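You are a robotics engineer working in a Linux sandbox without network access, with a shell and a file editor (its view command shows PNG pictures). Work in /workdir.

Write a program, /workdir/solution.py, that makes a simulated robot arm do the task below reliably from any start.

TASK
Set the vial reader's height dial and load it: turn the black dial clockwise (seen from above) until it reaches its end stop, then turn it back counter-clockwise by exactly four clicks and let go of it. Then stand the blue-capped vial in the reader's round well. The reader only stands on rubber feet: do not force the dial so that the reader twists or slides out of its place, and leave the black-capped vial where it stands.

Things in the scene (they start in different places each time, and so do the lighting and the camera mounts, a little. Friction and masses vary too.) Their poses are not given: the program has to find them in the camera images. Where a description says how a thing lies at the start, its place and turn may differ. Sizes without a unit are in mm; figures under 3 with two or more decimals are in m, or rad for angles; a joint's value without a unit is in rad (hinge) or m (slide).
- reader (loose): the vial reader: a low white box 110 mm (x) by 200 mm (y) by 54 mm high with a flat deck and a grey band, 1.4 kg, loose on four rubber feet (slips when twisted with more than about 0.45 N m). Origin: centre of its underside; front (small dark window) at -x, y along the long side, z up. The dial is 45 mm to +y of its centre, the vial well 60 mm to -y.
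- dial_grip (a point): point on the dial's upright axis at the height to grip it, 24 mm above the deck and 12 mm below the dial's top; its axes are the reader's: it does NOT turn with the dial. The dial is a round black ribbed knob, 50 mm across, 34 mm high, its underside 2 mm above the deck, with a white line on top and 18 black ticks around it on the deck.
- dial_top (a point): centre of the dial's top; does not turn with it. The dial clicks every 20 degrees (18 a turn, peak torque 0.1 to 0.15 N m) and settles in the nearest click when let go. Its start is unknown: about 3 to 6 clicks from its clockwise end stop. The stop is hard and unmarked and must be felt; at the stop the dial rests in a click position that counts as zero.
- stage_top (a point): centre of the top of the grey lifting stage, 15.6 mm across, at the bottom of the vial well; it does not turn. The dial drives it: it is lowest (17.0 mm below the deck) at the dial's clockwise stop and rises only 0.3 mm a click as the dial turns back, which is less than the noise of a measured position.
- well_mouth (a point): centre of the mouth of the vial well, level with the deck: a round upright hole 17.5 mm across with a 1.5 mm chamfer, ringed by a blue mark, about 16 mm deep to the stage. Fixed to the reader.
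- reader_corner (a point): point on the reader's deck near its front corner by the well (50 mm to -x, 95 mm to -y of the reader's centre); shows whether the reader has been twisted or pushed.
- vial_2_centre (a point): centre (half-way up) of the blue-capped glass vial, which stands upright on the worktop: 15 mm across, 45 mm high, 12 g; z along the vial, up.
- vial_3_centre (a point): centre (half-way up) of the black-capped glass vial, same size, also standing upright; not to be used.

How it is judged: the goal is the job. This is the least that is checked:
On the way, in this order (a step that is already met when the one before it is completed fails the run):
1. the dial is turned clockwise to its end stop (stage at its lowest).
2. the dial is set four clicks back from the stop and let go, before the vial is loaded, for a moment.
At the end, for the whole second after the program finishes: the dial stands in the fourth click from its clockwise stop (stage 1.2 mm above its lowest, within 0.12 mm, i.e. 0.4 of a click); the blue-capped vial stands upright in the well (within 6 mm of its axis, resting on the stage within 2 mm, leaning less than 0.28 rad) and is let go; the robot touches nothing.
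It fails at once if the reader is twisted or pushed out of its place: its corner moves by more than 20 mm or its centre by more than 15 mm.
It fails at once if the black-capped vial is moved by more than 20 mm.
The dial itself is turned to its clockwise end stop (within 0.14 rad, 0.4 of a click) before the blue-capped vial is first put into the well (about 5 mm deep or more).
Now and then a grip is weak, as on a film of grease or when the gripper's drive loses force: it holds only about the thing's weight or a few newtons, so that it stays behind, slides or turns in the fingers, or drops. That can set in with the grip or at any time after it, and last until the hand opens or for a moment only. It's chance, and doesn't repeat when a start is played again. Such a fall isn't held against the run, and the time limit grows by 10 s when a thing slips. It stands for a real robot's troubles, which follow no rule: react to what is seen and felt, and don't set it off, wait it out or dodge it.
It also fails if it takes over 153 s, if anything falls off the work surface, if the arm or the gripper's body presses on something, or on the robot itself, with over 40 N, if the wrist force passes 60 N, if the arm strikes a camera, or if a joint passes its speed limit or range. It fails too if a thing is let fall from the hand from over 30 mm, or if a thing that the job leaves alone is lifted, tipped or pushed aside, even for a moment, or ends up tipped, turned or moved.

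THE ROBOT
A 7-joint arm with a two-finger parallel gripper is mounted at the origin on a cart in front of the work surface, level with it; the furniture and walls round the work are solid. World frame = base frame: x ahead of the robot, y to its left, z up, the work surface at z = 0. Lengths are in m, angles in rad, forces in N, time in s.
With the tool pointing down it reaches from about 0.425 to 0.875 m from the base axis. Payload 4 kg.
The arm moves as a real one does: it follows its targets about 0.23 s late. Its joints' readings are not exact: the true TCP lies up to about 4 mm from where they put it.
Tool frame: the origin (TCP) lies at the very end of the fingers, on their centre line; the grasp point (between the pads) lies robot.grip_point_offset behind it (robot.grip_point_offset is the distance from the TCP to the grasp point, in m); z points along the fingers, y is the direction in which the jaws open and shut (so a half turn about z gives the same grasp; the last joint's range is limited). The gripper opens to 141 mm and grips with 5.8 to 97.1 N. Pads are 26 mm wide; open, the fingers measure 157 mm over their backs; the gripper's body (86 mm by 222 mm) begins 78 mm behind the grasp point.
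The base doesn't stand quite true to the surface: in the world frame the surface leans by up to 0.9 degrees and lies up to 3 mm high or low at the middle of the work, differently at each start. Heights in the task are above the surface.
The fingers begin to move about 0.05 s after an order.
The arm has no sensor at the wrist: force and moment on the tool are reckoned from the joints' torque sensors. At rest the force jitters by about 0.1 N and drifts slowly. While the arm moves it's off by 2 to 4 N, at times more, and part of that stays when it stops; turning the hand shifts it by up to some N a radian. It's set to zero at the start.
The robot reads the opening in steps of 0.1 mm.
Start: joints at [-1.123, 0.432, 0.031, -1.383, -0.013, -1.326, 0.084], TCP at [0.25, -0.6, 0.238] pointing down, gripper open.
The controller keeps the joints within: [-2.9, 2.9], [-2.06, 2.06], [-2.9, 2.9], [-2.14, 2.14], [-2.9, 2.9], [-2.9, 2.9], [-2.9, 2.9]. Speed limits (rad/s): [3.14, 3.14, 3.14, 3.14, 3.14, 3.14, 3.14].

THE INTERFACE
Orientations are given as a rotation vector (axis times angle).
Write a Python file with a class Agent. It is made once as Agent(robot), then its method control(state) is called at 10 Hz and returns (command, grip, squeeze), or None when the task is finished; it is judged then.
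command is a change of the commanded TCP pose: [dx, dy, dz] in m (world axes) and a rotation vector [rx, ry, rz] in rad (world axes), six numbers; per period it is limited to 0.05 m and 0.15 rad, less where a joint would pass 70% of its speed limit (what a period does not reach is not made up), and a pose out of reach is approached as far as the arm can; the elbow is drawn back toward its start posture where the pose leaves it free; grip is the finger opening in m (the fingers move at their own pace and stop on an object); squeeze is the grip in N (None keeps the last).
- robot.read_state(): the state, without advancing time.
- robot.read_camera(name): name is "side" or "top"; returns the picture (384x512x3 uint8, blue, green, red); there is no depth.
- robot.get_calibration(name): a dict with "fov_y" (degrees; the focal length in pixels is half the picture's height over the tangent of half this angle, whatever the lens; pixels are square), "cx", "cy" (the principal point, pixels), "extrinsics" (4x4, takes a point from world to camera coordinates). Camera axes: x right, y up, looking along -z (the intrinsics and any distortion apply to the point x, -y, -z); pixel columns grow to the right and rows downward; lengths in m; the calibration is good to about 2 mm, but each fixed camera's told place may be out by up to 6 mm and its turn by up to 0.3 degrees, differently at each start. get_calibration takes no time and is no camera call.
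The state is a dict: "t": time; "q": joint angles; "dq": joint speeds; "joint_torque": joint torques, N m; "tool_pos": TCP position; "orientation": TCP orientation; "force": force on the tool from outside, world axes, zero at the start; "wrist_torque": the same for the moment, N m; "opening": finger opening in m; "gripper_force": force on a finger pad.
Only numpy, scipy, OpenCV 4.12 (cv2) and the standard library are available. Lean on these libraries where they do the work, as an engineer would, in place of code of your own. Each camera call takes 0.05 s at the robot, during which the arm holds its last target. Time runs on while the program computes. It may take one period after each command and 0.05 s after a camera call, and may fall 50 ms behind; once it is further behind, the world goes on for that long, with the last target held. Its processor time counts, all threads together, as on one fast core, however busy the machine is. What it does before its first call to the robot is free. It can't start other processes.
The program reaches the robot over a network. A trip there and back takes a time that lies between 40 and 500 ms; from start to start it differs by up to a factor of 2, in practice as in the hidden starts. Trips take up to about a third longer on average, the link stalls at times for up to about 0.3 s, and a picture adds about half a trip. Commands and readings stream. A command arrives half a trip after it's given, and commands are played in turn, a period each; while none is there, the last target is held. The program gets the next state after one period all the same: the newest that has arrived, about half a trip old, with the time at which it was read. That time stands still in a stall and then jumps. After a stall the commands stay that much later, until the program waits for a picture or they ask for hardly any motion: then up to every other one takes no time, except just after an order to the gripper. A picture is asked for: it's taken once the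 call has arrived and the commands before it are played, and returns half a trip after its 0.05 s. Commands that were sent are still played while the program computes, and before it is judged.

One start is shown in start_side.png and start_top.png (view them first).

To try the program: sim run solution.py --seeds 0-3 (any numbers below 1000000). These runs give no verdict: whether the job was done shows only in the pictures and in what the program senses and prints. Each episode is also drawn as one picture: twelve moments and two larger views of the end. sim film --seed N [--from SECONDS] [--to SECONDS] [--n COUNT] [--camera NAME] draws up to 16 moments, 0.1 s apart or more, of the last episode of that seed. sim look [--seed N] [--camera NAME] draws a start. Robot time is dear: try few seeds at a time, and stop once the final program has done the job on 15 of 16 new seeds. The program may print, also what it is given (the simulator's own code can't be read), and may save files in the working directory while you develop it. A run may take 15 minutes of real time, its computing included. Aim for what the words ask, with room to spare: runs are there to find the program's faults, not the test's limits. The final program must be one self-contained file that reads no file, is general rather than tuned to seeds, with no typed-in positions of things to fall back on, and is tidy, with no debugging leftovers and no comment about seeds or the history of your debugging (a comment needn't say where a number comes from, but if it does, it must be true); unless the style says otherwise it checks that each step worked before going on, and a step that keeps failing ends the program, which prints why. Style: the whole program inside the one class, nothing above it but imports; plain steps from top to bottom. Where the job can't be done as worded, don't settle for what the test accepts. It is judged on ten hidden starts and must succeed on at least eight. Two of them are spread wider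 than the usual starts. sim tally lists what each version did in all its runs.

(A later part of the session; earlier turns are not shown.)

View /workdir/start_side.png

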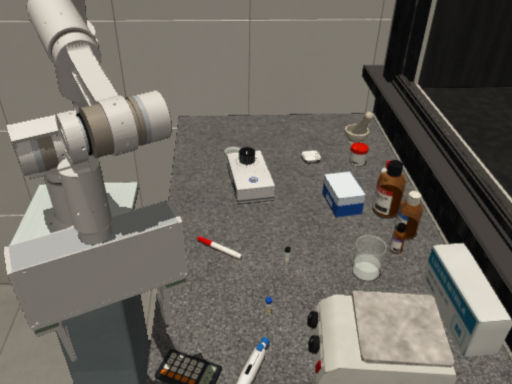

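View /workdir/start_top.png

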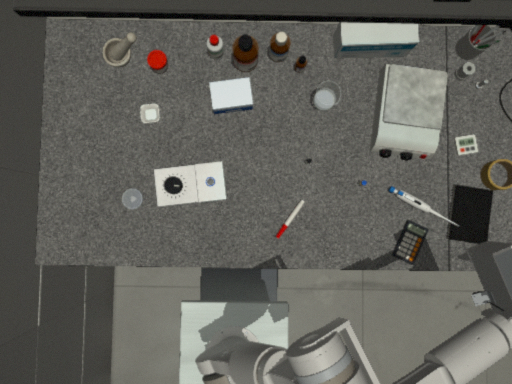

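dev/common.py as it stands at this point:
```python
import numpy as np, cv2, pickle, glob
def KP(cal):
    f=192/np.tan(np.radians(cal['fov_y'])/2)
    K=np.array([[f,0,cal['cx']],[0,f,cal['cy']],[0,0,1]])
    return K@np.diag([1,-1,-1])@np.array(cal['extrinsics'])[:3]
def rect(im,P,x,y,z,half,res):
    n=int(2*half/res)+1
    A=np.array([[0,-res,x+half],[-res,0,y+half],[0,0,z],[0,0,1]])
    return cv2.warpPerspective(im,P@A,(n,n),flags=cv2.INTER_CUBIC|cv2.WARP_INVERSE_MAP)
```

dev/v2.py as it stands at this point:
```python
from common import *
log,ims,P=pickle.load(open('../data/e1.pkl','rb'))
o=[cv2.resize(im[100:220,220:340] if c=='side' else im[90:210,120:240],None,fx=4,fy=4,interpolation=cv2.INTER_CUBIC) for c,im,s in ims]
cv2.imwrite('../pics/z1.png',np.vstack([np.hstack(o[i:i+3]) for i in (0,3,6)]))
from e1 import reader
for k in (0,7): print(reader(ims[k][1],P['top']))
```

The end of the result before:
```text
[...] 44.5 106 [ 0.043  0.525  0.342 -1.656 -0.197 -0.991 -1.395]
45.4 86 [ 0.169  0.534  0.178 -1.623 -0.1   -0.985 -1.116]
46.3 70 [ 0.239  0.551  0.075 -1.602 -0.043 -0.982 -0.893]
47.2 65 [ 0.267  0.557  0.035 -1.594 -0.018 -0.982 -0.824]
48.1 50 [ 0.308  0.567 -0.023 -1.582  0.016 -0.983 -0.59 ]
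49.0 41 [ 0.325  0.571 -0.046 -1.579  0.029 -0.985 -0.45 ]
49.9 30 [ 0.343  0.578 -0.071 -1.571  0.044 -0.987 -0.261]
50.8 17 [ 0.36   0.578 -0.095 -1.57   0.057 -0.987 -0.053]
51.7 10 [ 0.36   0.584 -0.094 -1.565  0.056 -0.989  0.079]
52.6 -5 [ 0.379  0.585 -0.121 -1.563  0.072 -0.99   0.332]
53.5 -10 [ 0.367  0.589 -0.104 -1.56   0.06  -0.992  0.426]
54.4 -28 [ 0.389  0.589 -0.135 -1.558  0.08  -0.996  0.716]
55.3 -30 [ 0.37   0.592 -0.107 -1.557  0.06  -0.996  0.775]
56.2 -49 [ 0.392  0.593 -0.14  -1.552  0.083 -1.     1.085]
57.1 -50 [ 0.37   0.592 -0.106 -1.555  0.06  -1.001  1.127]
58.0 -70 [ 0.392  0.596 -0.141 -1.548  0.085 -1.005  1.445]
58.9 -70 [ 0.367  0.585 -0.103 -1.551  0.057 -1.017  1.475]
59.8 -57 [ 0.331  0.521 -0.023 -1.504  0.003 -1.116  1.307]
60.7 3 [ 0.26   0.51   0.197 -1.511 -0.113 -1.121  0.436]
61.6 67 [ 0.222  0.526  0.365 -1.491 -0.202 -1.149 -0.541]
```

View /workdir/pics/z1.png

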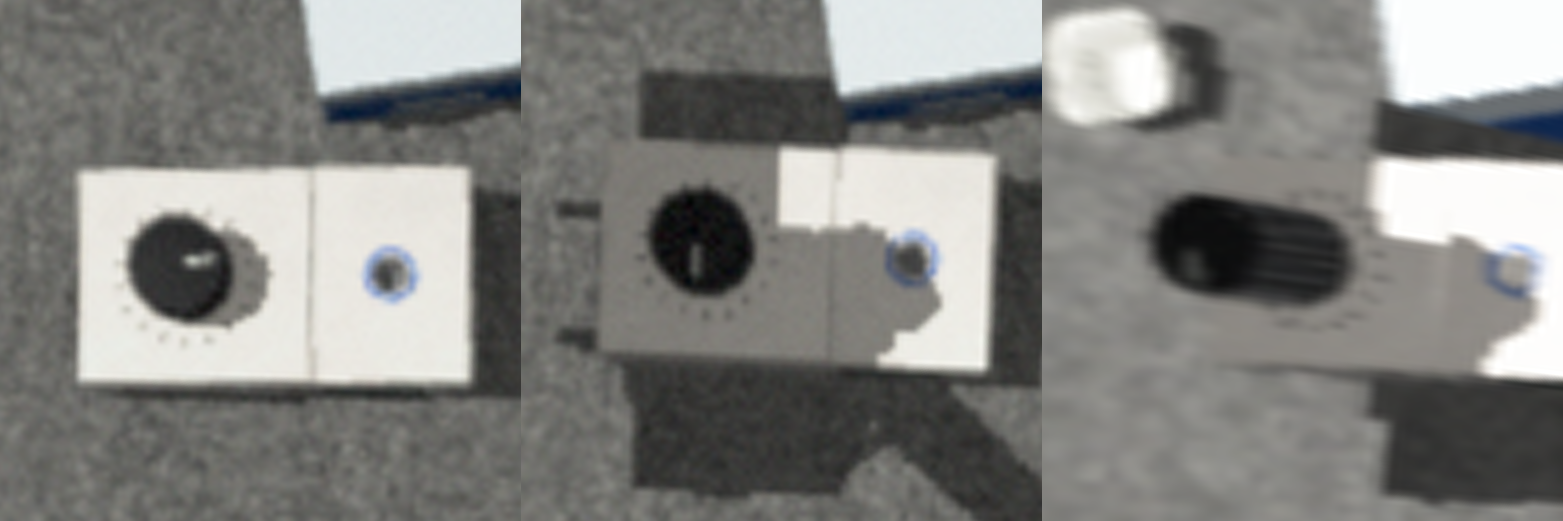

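```bash
cd /workdir; mkdir -p data/look; for s in $(seq 0 47); do for c in top side; do f=$(sim look --seed $s --camera $c | sed 's/picture: //'); mv $f data/look/${c}_$s.png; done; done; python3 -c "
import cv2,numpy as np
ims=[cv2.imread(f'data/look/top_{i}.png')[60:270,110:430] for i in range(10,46)]
cv2.imwrite('pics/z1.png',np.vstack([np.hstack(ims[i:i+6]) for i in range(0,36,6)]))
"
cd dev; cat > v4.py <<'E'
from common import *
d=pickle.load(open('../data/g_87116.pkl','rb'))
P={c:KP(d[c]['cal']) for c in('top','side')}
o=[np.hstack([rect(d[c]['im'][0],P[c],.78,-.42,z,.25,.001) for z in (.08,.10,.12)]) for c in P]
cv2.imwrite('../pics/z2.png',np.vstack(o+[o[0]//2+o[1]//2]))
E
python3 v4.py
```

View /workdir/pics/z1.png

View /workdir/pics/z2.png

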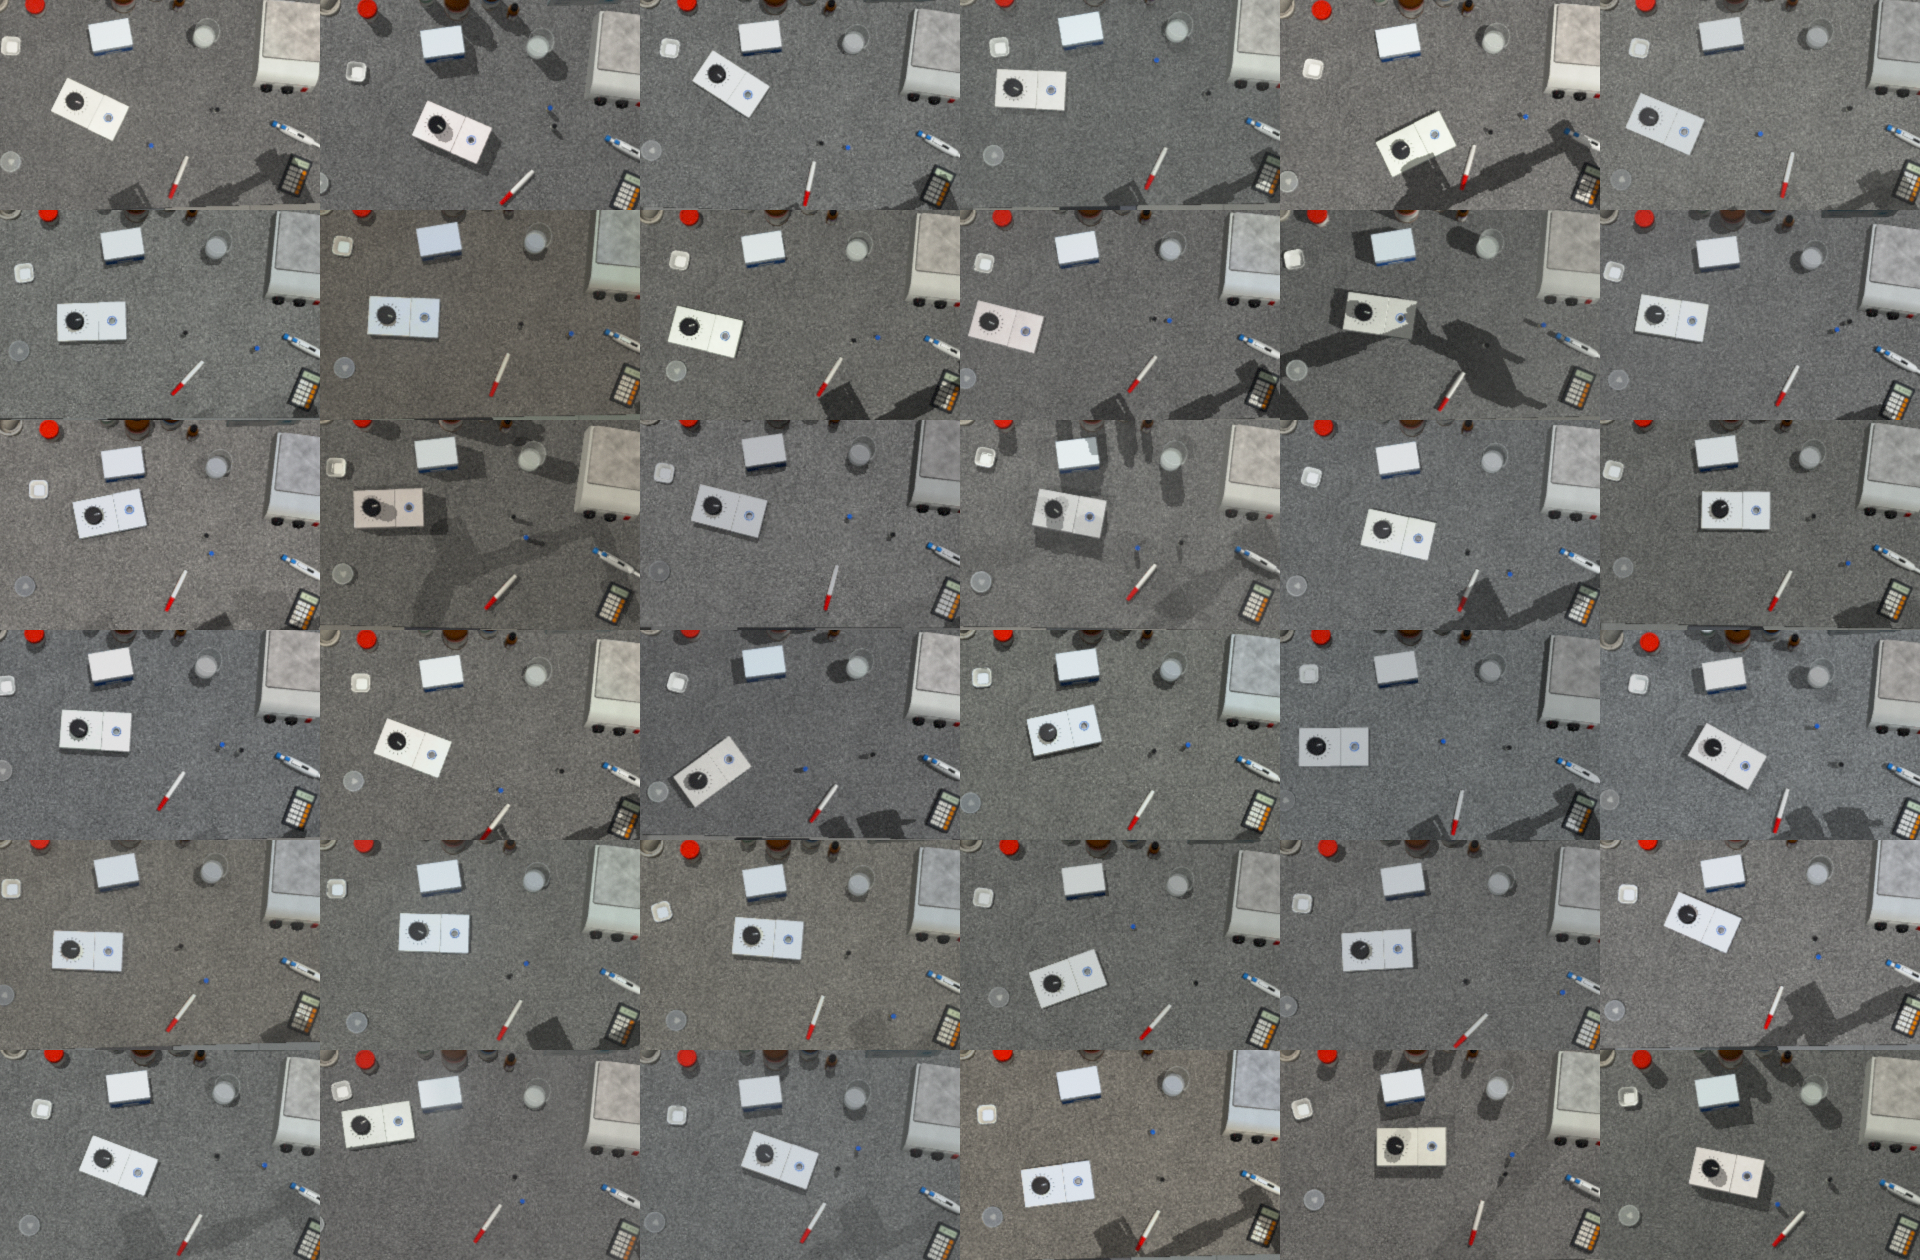

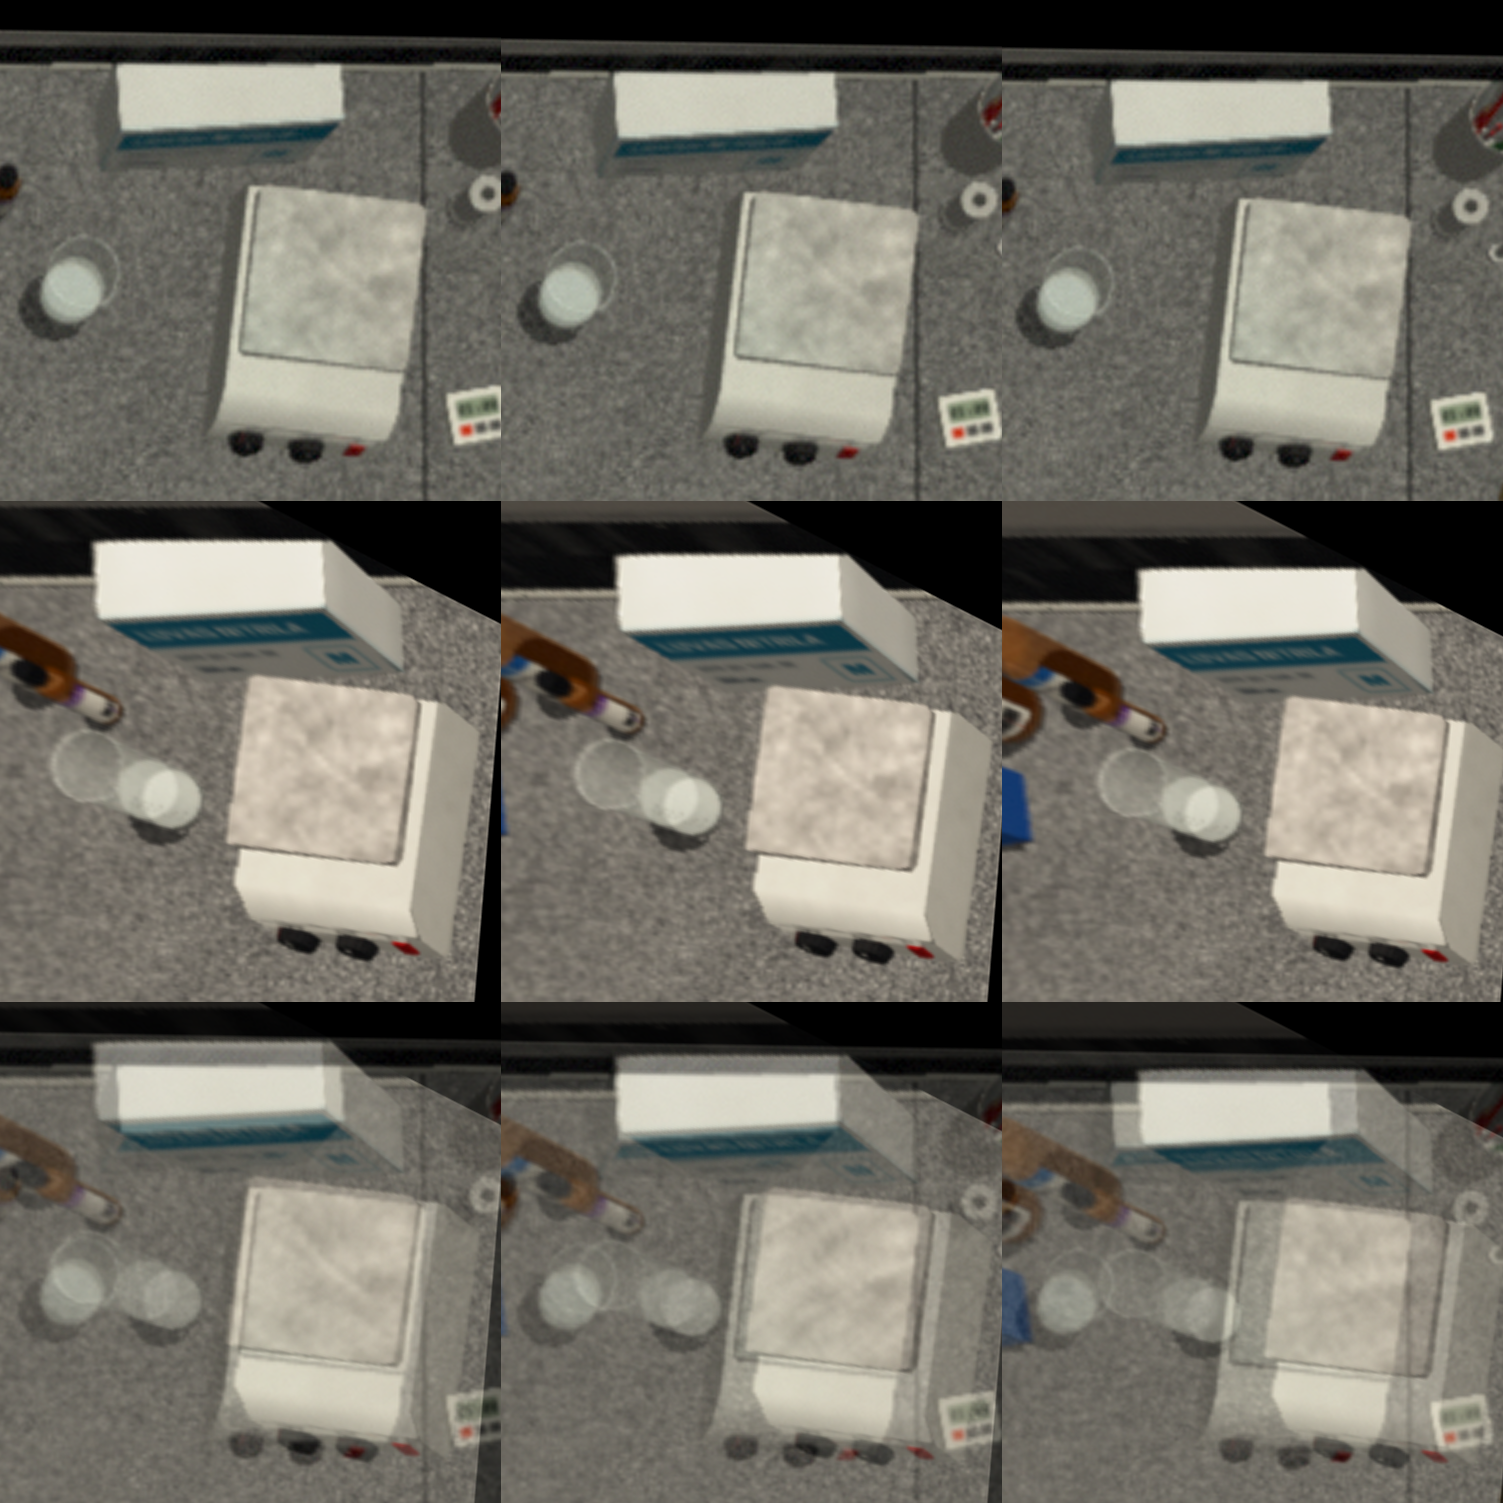

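```bash
cd /workdir; cat > solution.py <<'E'
import cv2
import numpy as np
from scipy import ndimage, optimize
from scipy.spatial.transform import Rotation


class Agent:
    """Sets the reader's dial four clicks back from its stop, then loads the blue-capped vial.

    The steps are generators: every `yield` lets one control period pass.
    """

    # The things (m, rad).
    DECK = 0.054
    DECK_HALF = np.array([0.055, 0.100])
    DIAL_Y, WELL_Y = 0.045, -0.060
    DIAL_RADIUS, DIAL_TOP = 0.025, 0.090
    CLICK = np.radians(20)
    CLICKS_BACK = 4
    WELL_DEPTH = 0.017 - CLICKS_BACK * 0.0003
    VIAL_RADIUS, VIAL_HEIGHT = 0.0075, 0.045
    CAP_HEIGHT = 0.041

    # The hand (m, N).
    PERIOD = 0.1
    TRAVEL_HEIGHT = 0.125
    DIAL_TIP_HEIGHT = 0.068
    VIAL_TIP_HEIGHT = 0.027
    CLUTCH_SQUEEZE = 7.5    # turns the clicks, but slips at the stop before the reader's feet do
    DIAL_SQUEEZE = 12.0
    VIAL_SQUEEZE = 10.0

    def __init__(self, robot):
        self.robot = robot
        self.cameras = {name: self.projection(robot.get_calibration(name)) for name in ("top", "side")}
        self.states = []
        self.opening, self.squeeze = 0.1, self.CLUTCH_SQUEEZE
        self.steps = self.job()

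    def control(self, state):
        if not self.states:
            self.pos = np.array(state["tool_pos"])
            self.rot = Rotation.from_rotvec(state["orientation"])
        self.fresh = not self.states or state["t"] > self.states[-1]["t"]
        if self.fresh:
            self.states.append(state)
        self.command = np.zeros(6)
        try:
            next(self.steps)
        except StopIteration:
            print("Done: the dial is set and the vial is loaded.")
            return None
        except RuntimeError as reason:
            print("Gave up:", reason)
            return None
        return self.command, self.opening, self.squeeze

    # ------------------------------------------------------------------ the job

    def job(self):
        self.survey()
        yield from self.centre_on_dial()
        yield from self.wind_to_stop()
        yield from self.count_back()
        yield from self.load_vial()

    def survey(self):
        """Find the reader, its dial's line and the vial, and make the two cameras agree."""
        top, side = self.robot.read_camera("top"), self.robot.read_camera("side")
        self.reader = self.fit_reader(top, self.spot_reader(top))
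        self.line = self.dial_line(top)
        well = self.on_reader(0, self.WELL_Y, self.DECK)
        self.shift_camera("side", well - self.find_ring(side, "side", well))
        self.vial = self.find_vial(top, side)

    def centre_on_dial(self):
        """Feel for the dial's axis in two directions, and correct the cameras by what is found."""
        seen = self.on_reader(0, self.DIAL_Y, self.DIAL_TIP_HEIGHT)
        yield from self.move(self.above(seen), self.down(0))
        yield from self.settle()
        felt = seen
        for yaw in (0, np.pi / 2):
            self.opening = 0.1
            yield from self.move(felt, self.down(yaw), speed=0.15)
            self.opening = 0.08
            yield from self.settle()
            felt = yield from self.feel_dial()
        error = np.append((felt - seen)[:2], 0)
        for name in self.cameras:
            self.shift_camera(name, error)
        self.reader[:2] += error[:2]
        self.vial += error

    def feel_dial(self):
        """Close slowly until a pad touches the dial; return the hand's place centred between the jaws."""
        across = self.rot.apply([0, 1, 0])
        while self.states[-1]["gripper_force"] < 0.4:
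            if self.states[-1]["opening"] < 2 * self.DIAL_RADIUS - 0.004:
                raise RuntimeError("the fingers did not find the dial")
            self.opening -= 0.0006 * self.fresh
            yield
        first = len(self.states) - 1
        self.opening = 0.08
        while self.states[-1]["gripper_force"] > 0.2:
            yield
        before, touching = self.states[max(first - 8, 0):first - 2], self.states[first:-1]
        push = (self.mean("force", touching) - self.mean("force", before)) @ across
        gap = max(self.mean("opening", touching) / 2 - self.DIAL_RADIUS, 0)
        offset = (self.mean("tool_pos", touching) - self.pos) @ across + np.sign(push) * gap
        return self.pos + offset * across

    def wind_to_stop(self):
        """Turn clockwise until the dial resists and a fresh grip cannot move it any further."""
        stroke = 7.5 * self.CLICK
        for _ in range(6):
            yield from self.grip_dial(np.pi / 2, self.CLUTCH_SQUEEZE)
            yield from self.turn_dial(-stroke)
            resistance = yield from self.release_dial()
            clicks = yield from self.read_dial(np.pi / 2)
            if clicks == 0 and resistance > 0.12:
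                return
            stroke = 1.2 * self.CLICK if -clicks < stroke / self.CLICK - 1 else 4 * self.CLICK
        raise RuntimeError("the dial's end stop was not found")

    def count_back(self):
        """Turn back from the stop until the line shows four clicks."""
        to_go = self.CLICKS_BACK
        for _ in range(4):
            yield from self.grip_dial(0, self.DIAL_SQUEEZE)
            yield from self.turn_dial(to_go * self.CLICK)
            yield from self.release_dial()
            to_go -= yield from self.read_dial(0)
            if to_go == 0:
                return
        raise RuntimeError("the dial would not stay four clicks from its stop")

    def grip_dial(self, yaw, squeeze):
        place = self.on_reader(0, self.DIAL_Y, self.DIAL_TIP_HEIGHT)
        if np.linalg.norm(place - self.pos) > 0.025:
            yield from self.move(self.above(place), self.down(yaw))
        yield from self.move(place, self.down(yaw), speed=0.12)
        self.opening = 0.058
        yield from self.settle()
        if not (yield from self.grip(2 * self.DIAL_RADIUS, squeeze)):
            raise RuntimeError("the fingers did not close on the dial")

    def turn_dial(self, angle):
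        """Turn evenly, sinking a little so that the pads press the reader down rather than lift it."""
        count = int(np.ceil(abs(angle) / np.radians(2.2)))
        for _ in range(count):
            yield from self.send(self.pos - [0, 0, 0.00002], Rotation.from_euler("z", angle / count) * self.rot)

    def release_dial(self):
        """Let go; return the torque that the dial was putting on the resting hand."""
        yield from self.settle(in_contact=True)
        held = self.mean("wrist_torque", self.states[-3:])[2]
        yield from self.open_hand(0.08)
        yield from self.wait(3)
        return held - self.mean("wrist_torque", self.states[-3:])[2]

    def read_dial(self, next_yaw):
        """Step aside and look; return the clicks turned counter-clockwise since the last look."""
        yield from self.step_aside(next_yaw)
        top = self.robot.read_camera("top")
        self.reader = self.fit_reader(top, self.reader)
        previous, self.line = self.line, self.dial_line(top)
        return round(self.wrap(self.line - previous) / self.CLICK)

    def load_vial(self):
        yield from self.pick_vial()
        yield from self.insert_vial()
        yield from self.read_dial(-np.pi / 2)
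        self.robot.read_camera("side")

    def pick_vial(self):
        """Grip the vial twice, a quarter turn apart, which centres it under the hand, and lift it."""
        place = self.vial + [0, 0, self.VIAL_TIP_HEIGHT]
        self.opening = 0.034
        yield from self.move(self.above(place), self.down(0))
        yield from self.move(place, speed=0.12)
        yield from self.settle()
        yield from self.grip(2 * self.VIAL_RADIUS, self.VIAL_SQUEEZE)
        yield from self.open_hand(0.03)
        yield from self.move(place, self.down(-np.pi / 2))
        yield from self.settle()
        yield from self.grip(2 * self.VIAL_RADIUS, self.VIAL_SQUEEZE)
        yield from self.move(self.above(place), speed=0.15)

    def insert_vial(self):
        well = self.on_reader(0, self.WELL_Y, self.DECK)
        hover = well + [0, 0, self.VIAL_TIP_HEIGHT + 0.015]
        yield from self.move(self.above(hover), speed=0.25)
        yield from self.move(hover, speed=0.08)
        yield from self.settle()
        cap = self.cap_over(well)
        yield from self.move(hover - [0, 0, cap[2] - self.CAP_HEIGHT - self.DECK + self.WELL_DEPTH], speed=0.02)
        yield from self.settle(in_contact=True)
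        self.cap_over(well)
        yield from self.open_hand(0.035)

    # ------------------------------------------------------------------ moving

    def send(self, pos, rot):
        self.command = np.append(pos - self.pos, (rot * self.rot.inv()).as_rotvec())
        self.pos, self.rot = pos, rot
        yield

    def move(self, pos, rot=None, speed=0.4, turn_speed=1.3):
        """Move smoothly, on an arc about the base so that the hand stays within reach."""
        start, end = (np.array([np.hypot(p[0], p[1]), np.arctan2(p[1], p[0]), p[2]]) for p in (self.pos, pos))
        start_rot = self.rot
        turn = np.zeros(3) if rot is None else (rot * start_rot.inv()).as_rotvec()
        duration = 1.5 * max(np.linalg.norm(pos - self.pos) / speed, np.linalg.norm(turn) / turn_speed, 0.2)
        for phase in np.linspace(0, 1, int(np.ceil(duration / self.PERIOD)) + 1)[1:]:
            share = phase * phase * (3 - 2 * phase)
            radius, bearing, z = start + share * (end - start)
            yield from self.send(np.array([radius * np.cos(bearing), radius * np.sin(bearing), z]),
                                 Rotation.from_rotvec(share * turn) * start_rot)

    def settle(self, in_contact=False):
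        """Wait for the arm to arrive. If it rests somewhere else in free air, make up the difference."""
        for _ in range(3):
            for waited in range(35):
                yield
                recent = np.array([s["tool_pos"] for s in self.states[-4:]])
                turns = Rotation.from_rotvec([s["orientation"] for s in self.states[-4:]])
                miss = np.linalg.norm(recent - self.pos, axis=1).max()
                twist = (turns * self.rot.inv()).magnitude().max()
                if twist < 0.02 and miss < (0.005 if in_contact else 0.0006):
                    return
                if waited > 18 and np.ptp([s["tool_pos"] for s in self.states[-7:]], axis=0).max() < 0.0003:
                    break
            if in_contact:
                return
            goal = self.pos, self.rot
            self.pos, self.rot = recent.mean(axis=0), turns.mean()
            yield from self.move(*goal, speed=0.1)
        if miss > 0.004:
            raise RuntimeError("the arm does not reach its target")

    def step_aside(self, yaw):
        """Rise and swing to the left of the reader, out of both cameras' way."""
        yield from self.move(self.above(self.pos), speed=0.2)
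        dial = self.on_reader(0, self.DIAL_Y, self.TRAVEL_HEIGHT + 0.02)
        yield from self.move(dial + [0, 0.17, 0], self.down(yaw))
        yield from self.wait(2)

    def grip(self, width, squeeze):
        """Close gently on a thing of this width; return whether it is held."""
        self.squeeze = squeeze
        while self.opening > width - 0.009:
            self.opening -= 0.003
            yield
        for _ in range(20):
            yield
            if self.holding(width) and self.states[-1]["gripper_force"] > 0.8 * squeeze:
                break
        return self.holding(width)

    def holding(self, width):
        return abs(self.states[-1]["opening"] - width) < 0.003

    def open_hand(self, opening):
        self.opening = opening
        for _ in range(30):
            yield
            if self.states[-1]["opening"] > opening - 0.005:
                return
        raise RuntimeError("the hand does not open")

    def wait(self, periods):
        for _ in range(periods):
            yield

    def above(self, pos):
        return np.array([pos[0], pos[1], self.TRAVEL_HEIGHT])

    @staticmethod
    def down(yaw):
        return Rotation.from_euler("xz", [np.pi, yaw])

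    @staticmethod
    def mean(key, states):
        return np.mean([s[key] for s in states], axis=0)

    @staticmethod
    def wrap(angle):
        return (angle + np.pi) % (2 * np.pi) - np.pi

    # ------------------------------------------------------------------ seeing

    def spot_reader(self, image):
        """Rough (x, y, yaw) of the reader: a black disc with a blue ring at the right distance."""
        step, half = 0.002, 0.45
        centre = np.array([0.65, 0, self.DECK])     # the middle of the arm's reach
        view = self.plan_view(image, "top", centre, half, step)
        darkness = self.spot_filter(-np.log(view.mean(axis=2) + 10), 0.023 / step, 0.042 / step)
        blueness = self.spot_filter(self.blueness(view), 0.014 / step, 0.028 / step)
        peaks = np.argwhere((darkness == ndimage.maximum_filter(darkness, 25)) & (darkness > 0.4))
        yaws, spans = np.meshgrid(np.radians(np.arange(-90, 90)), self.DIAL_Y - self.WELL_Y + step * np.arange(-3, 4))
        towards_well = np.array([np.sin(yaws), -np.cos(yaws)]) * spans / step
        best, pose = 0, None
        for peak in peaks:
            ring = ndimage.map_coordinates(blueness, peak[:, None, None] + towards_well, order=1)
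            lightness = ndimage.map_coordinates(view.mean(axis=2), peak[:, None, None] + 0.75 * towards_well, order=1)
            score = darkness[tuple(peak)] * np.minimum(ring, 0.05) * lightness
            if score.max() > best:
                best, yaw = score.max(), yaws.flat[score.argmax()]
                dial = centre[:2] - half + step * peak
                pose = np.append(dial - self.DIAL_Y * np.array([-np.sin(yaw), np.cos(yaw)]), yaw)
        if pose is None:
            raise RuntimeError("the reader is not in view")
        return pose

    def fit_reader(self, image, pose):
        """Refine the reader's (x, y, yaw) on the edges of its deck and dial in the top picture."""
        grey = image.mean(axis=2)
        points, normals = [], []    # in the reader's frame; normals point from light to dark
        for axis in (0, 1):
            for side in (-1, 1):
                normal, along = side * np.eye(3)[axis], np.eye(3)[1 - axis]
                for t in np.arange(0.008 - self.DECK_HALF[1 - axis], self.DECK_HALF[1 - axis] - 0.007, 0.004):
                    points.append(normal * self.DECK_HALF[axis] + along * t + [0, 0, self.DECK])
                    normals.append(normal)
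        away = self.on_reader(0, self.DIAL_Y, 0, pose) - self.eye("top")
        for angle in np.radians(np.arange(0, 360, 6)):
            outward = np.array([np.cos(angle), np.sin(angle), 0])
            far_side = Rotation.from_euler("z", pose[2]).apply(outward) @ away > 0
            points.append(outward * self.DIAL_RADIUS + [0, self.DIAL_Y, self.DIAL_TOP if far_side else self.DECK + 0.002])
            normals.append(-outward)
        points, normals = np.array(points), np.array(normals)
        on_dial = points[:, 2] > self.DECK

        def placed(p):
            turn = Rotation.from_euler("z", p[2])
            return turn.apply(points) + [p[0], p[1], 0], turn.apply(normals)

        for reach in (0.012, 0.006, 0.004):
            world, across = placed(pose)
            offsets = np.arange(-reach, reach, 0.0002)
            profiles = self.sample(grey, "top", world[:, None] + offsets[:, None] * across[:, None])
            fall = -ndimage.gaussian_filter1d(profiles, 5, order=1, axis=1, mode="nearest")
            edges = world + offsets[fall.argmax(axis=1), None] * across

            def misses(p):  # p[3] and p[4] take up the blur's apparent growth of deck and dial
                return 1000 * np.sum((placed(p)[0] - edges) * across, axis=1) + np.where(on_dial, p[4], p[3])

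            fit = optimize.least_squares(misses, np.append(pose, [0, 0]), loss="cauchy", f_scale=200 * reach,
                                         x_scale=[0.001, 0.001, 0.01, 1, 1], max_nfev=15)
            pose = fit.x[:3]
        if np.mean(np.abs(fit.fun) < 1.5) < 0.5:
            raise RuntimeError("the reader's outline cannot be made out")
        return pose

    def dial_line(self, image):
        """Direction of the dial's white line, relative to the reader."""
        angles, radii = np.meshgrid(np.radians(np.arange(360)), np.arange(0.009, 0.019, 0.001))
        points = self.on_reader(radii * np.cos(angles), self.DIAL_Y + radii * np.sin(angles), self.DIAL_TOP)
        brightness = self.sample(image.mean(axis=2), "top", points).mean(axis=0)
        brightness = ndimage.gaussian_filter1d(brightness - np.median(brightness), 5, mode="wrap")
        if brightness.max() < 8:
            raise RuntimeError("the dial's line cannot be made out")
        return np.radians(brightness.argmax())

    def find_ring(self, image, camera, guess):
        """Centre of the blue ring round the well, on the deck's plane."""
        step, half = 0.0005, 0.05
        blueness = self.blueness(self.plan_view(image, camera, guess, half, step))
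        match = self.spot_filter(blueness, 0.014 / step, 0.022 / step)
        match = ndimage.gaussian_filter(match, 0.003 / step)[40:-40, 40:-40]
        peak = np.array(np.unravel_index(match.argmax(), match.shape)) + 40
        return guess + np.append(peak * step - half, 0)

    def blue_spots(self, image):
        """Pixel centres and areas of the small, pure blue patches in a picture."""
        balanced = image * (np.median(image) / np.median(image, axis=(0, 1)))
        blue, green, red = np.moveaxis(balanced, 2, 0)
        excess = blue - np.maximum(green, red)
        labels, count = ndimage.label((excess > 0.2 * blue) & (excess > 12))
        spots = []
        for label, box in enumerate(ndimage.find_objects(labels), 1):
            weight = np.where(labels[box] == label, excess[box], 0)
            if 5 <= np.count_nonzero(weight) <= 120:
                row, column = ndimage.center_of_mass(weight)
                purity = np.average(excess[box] / (blue[box] - red[box]).clip(1), weights=weight ** 2)
                spots.append((np.array([column + box[1].start, row + box[0].start]), purity))
        return spots

    def find_vial(self, top, side):
        found = []
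        for top_pixel, top_purity in self.blue_spots(top):
            for side_pixel, side_purity in self.blue_spots(side):
                cap, miss = self.triangulate(top_pixel, side_pixel)
                if miss < 0.008 and abs(cap[2] - self.CAP_HEIGHT) < 0.015 and 0.4 < np.hypot(*cap[:2]) < 0.875:
                    found.append((top_purity + side_purity, top_pixel))
        if not found:
            raise RuntimeError("the blue-capped vial is not in view")
        pixel = max(found, key=lambda f: f[0])[1]
        return self.on_plane("top", pixel, 2, self.CAP_HEIGHT) * [1, 1, 0]

    def cap_over(self, well):
        """Where the side camera sees the cap, taking it to be in the well's upright plane."""
        spots = self.blue_spots(self.robot.read_camera("side"))
        caps = [self.on_plane("side", pixel, 1, well[1]) for pixel, _ in spots]
        caps = [c for c in caps if abs(c[0] - well[0]) < 0.012 and 0.015 < c[2] - well[2] < 0.08]
        return caps[0] if caps else None

    def on_reader(self, x, y, z, pose=None):
        px, py, yaw = self.reader if pose is None else pose
        cos, sin = np.cos(yaw), np.sin(yaw)
        return np.stack(np.broadcast_arrays(px + cos * x - sin * y, py + sin * x + cos * y, z), axis=-1)

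    @staticmethod
    def blueness(view):
        return (view[..., 0] - view[..., 2]) / (view.sum(axis=2) + 60)

    @staticmethod
    def spot_filter(values, inner, outer):
        """Mean within the inner radius less the mean between the inner and outer radii (pixels)."""
        span = np.arange(-int(outer), int(outer) + 1)
        radius = np.hypot(span[:, None], span)
        disc, ring = radius <= inner, (radius > inner) & (radius <= outer)
        return cv2.filter2D(values, -1, disc / disc.sum() - ring / ring.sum())

    # ------------------------------------------------------------------ camera geometry

    @staticmethod
    def projection(calibration):
        focal = 192 / np.tan(np.radians(calibration["fov_y"]) / 2)
        intrinsics = np.array([[focal, 0, calibration["cx"]], [0, focal, calibration["cy"]], [0, 0, 1]])
        return intrinsics @ np.diag([1, -1, -1]) @ np.array(calibration["extrinsics"])[:3]

    def shift_camera(self, camera, shift):
        self.cameras[camera][:, 3] -= self.cameras[camera][:, :3] @ shift

    def eye(self, camera):
        return -np.linalg.solve(self.cameras[camera][:, :3], self.cameras[camera][:, 3])

    def project(self, camera, points):
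        pixels = points @ self.cameras[camera][:, :3].T + self.cameras[camera][:, 3]
        return pixels[..., :2] / pixels[..., 2:]

    def on_plane(self, camera, pixel, axis, level):
        """The point seen at this pixel whose coordinate `axis` is `level`."""
        eye, ray = self.eye(camera), np.linalg.solve(self.cameras[camera][:, :3], np.append(pixel, 1))
        return eye + ray * (level - eye[axis]) / ray[axis]

    def triangulate(self, top_pixel, side_pixel):
        """The point seen at both pixels, and how far the two sight lines miss it."""
        point = cv2.triangulatePoints(self.cameras["top"], self.cameras["side"], top_pixel, side_pixel)[:, 0]
        point = point[:3] / point[3]
        miss = self.on_plane("top", top_pixel, 2, point[2]) - self.on_plane("side", side_pixel, 2, point[2])
        return point, np.linalg.norm(miss)

    def sample(self, values, camera, points):
        pixels = self.project(camera, points).astype(np.float32)
        return cv2.remap(values.astype(np.float32), pixels, None, cv2.INTER_CUBIC, borderMode=cv2.BORDER_REPLICATE)

    def plan_view(self, image, camera, centre, half, step):
        """The picture as a map of the level plane through `centre`: rows along x, columns along y."""
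        size = round(2 * half / step) + 1
        to_world = np.array([[0, step, centre[0] - half], [step, 0, centre[1] - half], [0, 0, centre[2]], [0, 0, 1]])
        return cv2.warpPerspective(image.astype(np.float32), self.cameras[camera] @ to_world, (size, size),
                                   flags=cv2.INTER_LINEAR | cv2.WARP_INVERSE_MAP, borderMode=cv2.BORDER_REPLICATE)
E
cat > dev/off.py <<'E'
import sys,time; sys.path.insert(0,'/workdir')
from common import *
from solution import Agent
np.set_printoptions(precision=4,suppress=True,linewidth=200)
class R:
    def __init__(s,d): s.d=d
    def get_calibration(s,c): return s.d[c]['cal']
    def read_camera(s,c): return s.d[c]['im'][0]
if __name__=='__main__':
  for f in sorted(glob.glob('../data/g_*')):
    d=pickle.load(open(f,'rb')); a=Agent(R(d)); e=a.eye('side'); t=time.process_time(); a.survey(); print(a.reader,np.degrees(a.line),a.vial,a.eye('side')-e,time.process_time()-t)
    print('   ',a.fit_reader(d['top']['im'][1],a.reader),np.degrees(a.dial_line(d['top']['im'][1])), a.find_ring(d['top']['im'][0],'top',a.on_reader(0,-.06,.054))-a.on_reader(0,-.06,.054))
    for tp,p1 in a.blue_spots(d['top']['im'][0]):
        for sp,p2 in a.blue_spots(d['side']['im'][0]):
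            c,m=a.triangulate(tp,sp)
            if m<.012: print('      ',c,round(m,4),round(p1,2),round(p2,2))
  log,ims,P=pickle.load(open('../data/e2_553.pkl','rb')); a.cameras=P; a.reader=a.spot_reader(ims[0][1])
  for k in (0,1): a.reader=a.fit_reader(ims[k][1],a.reader); print(a.reader,np.degrees(a.dial_line(ims[k][1])),a.spot_reader(ims[k][1]))
  d=pickle.load(open('../data/g_82456.pkl','rb')); a=Agent(R(d)); o=[]
  for s in range(48):
    im=cv2.imread(f'../data/look/top_{s}.png')
    try:
        p0=a.spot_reader(im); a.reader=a.fit_reader(im,p0); l=a.dial_line(im)
        sp=[(p.round(),round(q,2)) for p,q in a.blue_spots(im) if 90<p[1]<260 and 240<p[0]<420]
        w=a.on_reader(0,-.06,.054)
        print(s,(a.reader-p0).round(3),round(np.degrees(l)),(a.find_ring(im,'top',w)-w)[:2],' '.join(f'{p[0]:.0f},{p[1]:.0f}:{q}' for p,q in sp))
    except RuntimeError as e: print(s,e)
E
cd dev; python3 off.py
```

```text
[0.6289 0.0971 0.0038] 277.0 [ 0.6279 -0.2607  0.    ] [ 0.002  -0.0085  0.    ] 0.24045619499999993
    [0.6289 0.0971 0.0039] 277.0 [0.     0.0005 0.    ]
       [ 0.6286 -0.2612  0.0377] 0.0004 0.65 0.64
       [ 0.4947 -0.4642  0.0032] 0.0033 0.5 0.5
       [ 0.4882 -0.483   0.0268] 0.0067 0.51 0.5
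[0.5365 0.0336 0.2709] 248.99999999999997 [ 0.4606 -0.2609  0.    ] [-0.002   0.0045 -0.    ] 0.2179655760000001
    [0.5365 0.0336 0.2709] 248.99999999999997 [0.     0.0005 0.    ]
       [ 0.8837 -0.1217  0.0619] 0.0063 0.56 0.58
       [ 0.7291  0.0518 -0.0235] 0.0049 0.63 0.67
       [ 0.4894 -0.4679  0.0153] 0.0043 0.49 0.51
       [ 0.4823 -0.4866  0.0392] 0.0049 0.51 0.51
       [ 0.4607 -0.2605  0.0434] 0.0003 0.65 0.66
[0.5381 0.1693 0.2118] 293.0 [ 0.5969 -0.1712  0.    ] [ 0.006  -0.0065  0.    ] 0.21073879200000012
    [0.5381 0.1693 0.2119] 293.0 [0.0005 0.     0.    ]
       [ 0.8907 -0.1206  0.0548] 0.0073 0.6 0.57
       [ 0.5972 -0.1714  0.0389] 0.0001 0.65 0.66
       [ 0.4927 -0.4656  0.006 ] 0.0026 0.49 0.51
       [ 0.4857 -0.4846  0.0298] 0.0075 0.5 0.51
[0.6014 0.1409 0.1771] 265.0 [ 0.4656 -0.197   0.    ] [-0.0065  0.0155  0.    ] 0.21170520800000014
    [0.6013 0.1409 0.1768] 265.0 [ 0.0005 -0.0005  0.    ]
       [ 0.881  -0.1126  0.0536] 0.0079 0.65 0.58
       [ 0.4854 -0.4547  0.0146] 0.0045 0.5 0.52
       [ 0.463  -0.4078  0.2386] 0.0102 0.51 0.66
       [ 0.479  -0.4729  0.0388] 0.0058 0.51 0.52
       [ 0.4655 -0.1965  0.0447] 0.0001 0.65 0.66
[0.6289 0.0971 0.0038] 277.0 [0.63  0.097 0.   ]
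[ 0.64    0.0966 -0.0475] 177.0 [0.6712 0.1087 0.5934]
0 [-0.001 -0.003  0.003] 293 [0.0005 0.    ] 249,112:0.62 301,156:0.65 400,193:0.49 409,197:0.5
1 [-0.002 -0.005  0.025] 260 [ 0.0005 -0.0015] 391,180:0.5 400,184:0.51 304,189:0.66
2 [-0.002 -0.002  0.021] 277 [0.    0.002] 325,139:0.64 393,182:0.5 402,185:0.51
3 [-0.001 -0.002  0.024] 249 [0.     0.0015] 247,107:0.61 396,184:0.48 405,188:0.5 327,195:0.64
4 [-0.001 -0.003  0.012] 280 [-0.0005 -0.0005] 303,191:0.63 392,193:0.5 401,196:0.51
5 the reader's outline cannot be made out
6 [-0.001 -0.001  0.022] 301 [0.    0.001] 244,107:0.67 392,188:0.51 400,192:0.52 355,217:0.66
7 [-0.001 -0.003  0.017] 262 [-0.001 -0.001] 384,165:0.64 387,182:0.5 396,185:0.51
8 the reader's outline cannot be made out
9 [-0.001  0.     0.018] 286 [0.0005 0.001 ] 316,142:0.64 399,190:0.5 408,193:0.51
10 [-0.002 -0.004  0.009] 275 [0.0005 0.001 ] 384,183:0.51 393,187:0.51 261,205:0.68
11 [-0.001 -0.001  0.01 ] 254 [0.0005 0.    ] 247,117:0.62 340,167:0.65 397,198:0.5 407,202:0.51
12 [-0.003 -0.002  0.003] 265 [0.001 0.001] 390,193:0.5 398,197:0.5 317,207:0.64
13 [-0.001 -0.004  0.008] 245 [-0.0005 -0.0005] 247,103:0.65 306,120:0.66 399,180:0.51 408,184:0.51
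14 [-0.    -0.003  0.021] 283 [-0.0005 -0.0005] 355,176:0.63 397,191:0.5 406,194:0.5
15 [-0.001 -0.004  0.008] 276 [0.    0.001] 248,108:0.72 240,109:0.63 399,187:0.51 408,191:0.52 270,193:0.66
16 [-0.001 -0.002 -0.001] 282 [-0.0005  0.001 ] 396,186:0.49 404,190:0.5 367,198:0.63
17 the reader's outline cannot be made out
18 [-0.001 -0.003  0.01 ] 302 [0.0005 0.0025] 347,187:0.65 397,188:0.5 406,191:0.5
19 [-0.002 -0.005  0.013] 261 [0.0005 0.002 ] 242,112:0.64 319,170:0.65 391,187:0.5 400,190:0.49
20 [-0.002 -0.004  0.021] 266 [-0.0005  0.    ] 373,175:0.68 388,185:0.53 397,189:0.53
21 [-0.001 -0.004  0.019] 281 [0.    0.001] 245,116:0.68 347,179:0.64 388,199:0.49 397,202:0.5
22 [-0.002 -0.001  0.028] 271 [-0.0005  0.002 ] 244,117:0.63 243,149:0.65 321,193:0.64 394,197:0.5 403,201:0.51
23 [-0.001 -0.003  0.053] 280 [0.0005 0.0005] 316,177:0.65 385,190:0.5 394,194:0.51
24 [-0.    -0.001  0.001] 274 [0.0005 0.    ] 250,105:0.68 319,156:0.63 400,185:0.48 408,189:0.49
25 [-0.001 -0.001  0.008] 245 [0.    0.001] 242,108:0.65 240,160:0.68 287,187:0.67 388,189:0.53 396,193:0.53
26 [-0.002 -0.001  0.026] 290 [0.     0.0015] 243,112:0.65 248,182:0.7 392,191:0.5 401,194:0.5 340,214:0.65
27 [-0.001 -0.002  0.002] 295 [0.001  0.0015] 241,106:0.61 386,187:0.5 395,191:0.5 358,203:0.64
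28 [-0.    -0.003  0.015] 248 [0.     0.0005] 332,174:0.63 388,185:0.49 397,188:0.5
29 [-0.003 -0.004  0.009] 251 [0.0005 0.001 ] 395,195:0.5 404,198:0.51 290,220:0.65
30 [ 0.001 -0.004  0.025] 288 [-0.0005  0.0005] 249,106:0.66 395,187:0.51 404,191:0.51 275,198:0.66
31 [-0.    -0.002  0.008] 285 [0.    0.001] 338,174:0.63 389,188:0.49 398,192:0.5
32 [-0.001 -0.004  0.011] 283 [0. 0.] 273,171:0.63 390,190:0.49 398,194:0.5
33 [-0.002 -0.002  0.013] 278 [0.001 0.001] 327,156:0.64 400,196:0.5 409,199:0.5
34 [-0.001 -0.004  0.02 ] 272 [ 0.    -0.001] 243,104:0.69 394,180:0.53 403,184:0.53 316,200:0.67
35 [-0.002 -0.002  0.041] 249 [0. 0.] 245,110:0.7 248,153:0.68 316,183:0.67 393,191:0.52 402,195:0.52
36 [-0.001 -0.001  0.027] 288 [0.001 0.001] 249,115:0.67 260,157:0.68 258,163:0.68 400,193:0.52 409,197:0.52 363,236:0.66
37 [-0.    -0.002  0.   ] 260 [-0.0005  0.001 ] 249,114:0.63 283,146:0.66 241,190:0.68 395,196:0.49 404,199:0.5
38 [-0.001 -0.003  0.029] 303 [-0.0005  0.    ] 249,114:0.66 400,195:0.51 409,198:0.51 392,212:0.65
39 [-0.002 -0.002  0.012] 275 [0.0005 0.001 ] 328,177:0.64 398,182:0.5 407,186:0.51
40 [-0.001 -0.002  0.019] 285 [-0.0005  0.0005] 240,113:0.63 374,175:0.65 403,195:0.51 412,199:0.51
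41 [-0.001 -0.002  0.017] 297 [0.     0.0005] 394,197:0.52 403,200:0.51 312,211:0.66
42 [-0.001 -0.     0.014] 252 [0.0005 0.001 ] 246,116:0.71 328,158:0.68 393,199:0.52 401,203:0.53
43 the reader's outline cannot be made out
44 [-0.001 -0.001  0.024] 251 [0.001  0.0005] 342,164:0.64 398,187:0.5 407,191:0.51
45 [-0.002 -0.001  0.026] 273 [0.0015 0.001 ] 392,192:0.49 401,196:0.51 287,214:0.65
46 [-0.003 -0.002  0.023] 299 [ 0.0005 -0.0005] 400,182:0.54 409,185:0.56 302,214:0.65
47 [-0.002 -0.004  0.024] 305 [-0.0005  0.0015] 386,179:0.63 401,182:0.5 410,185:0.51
```

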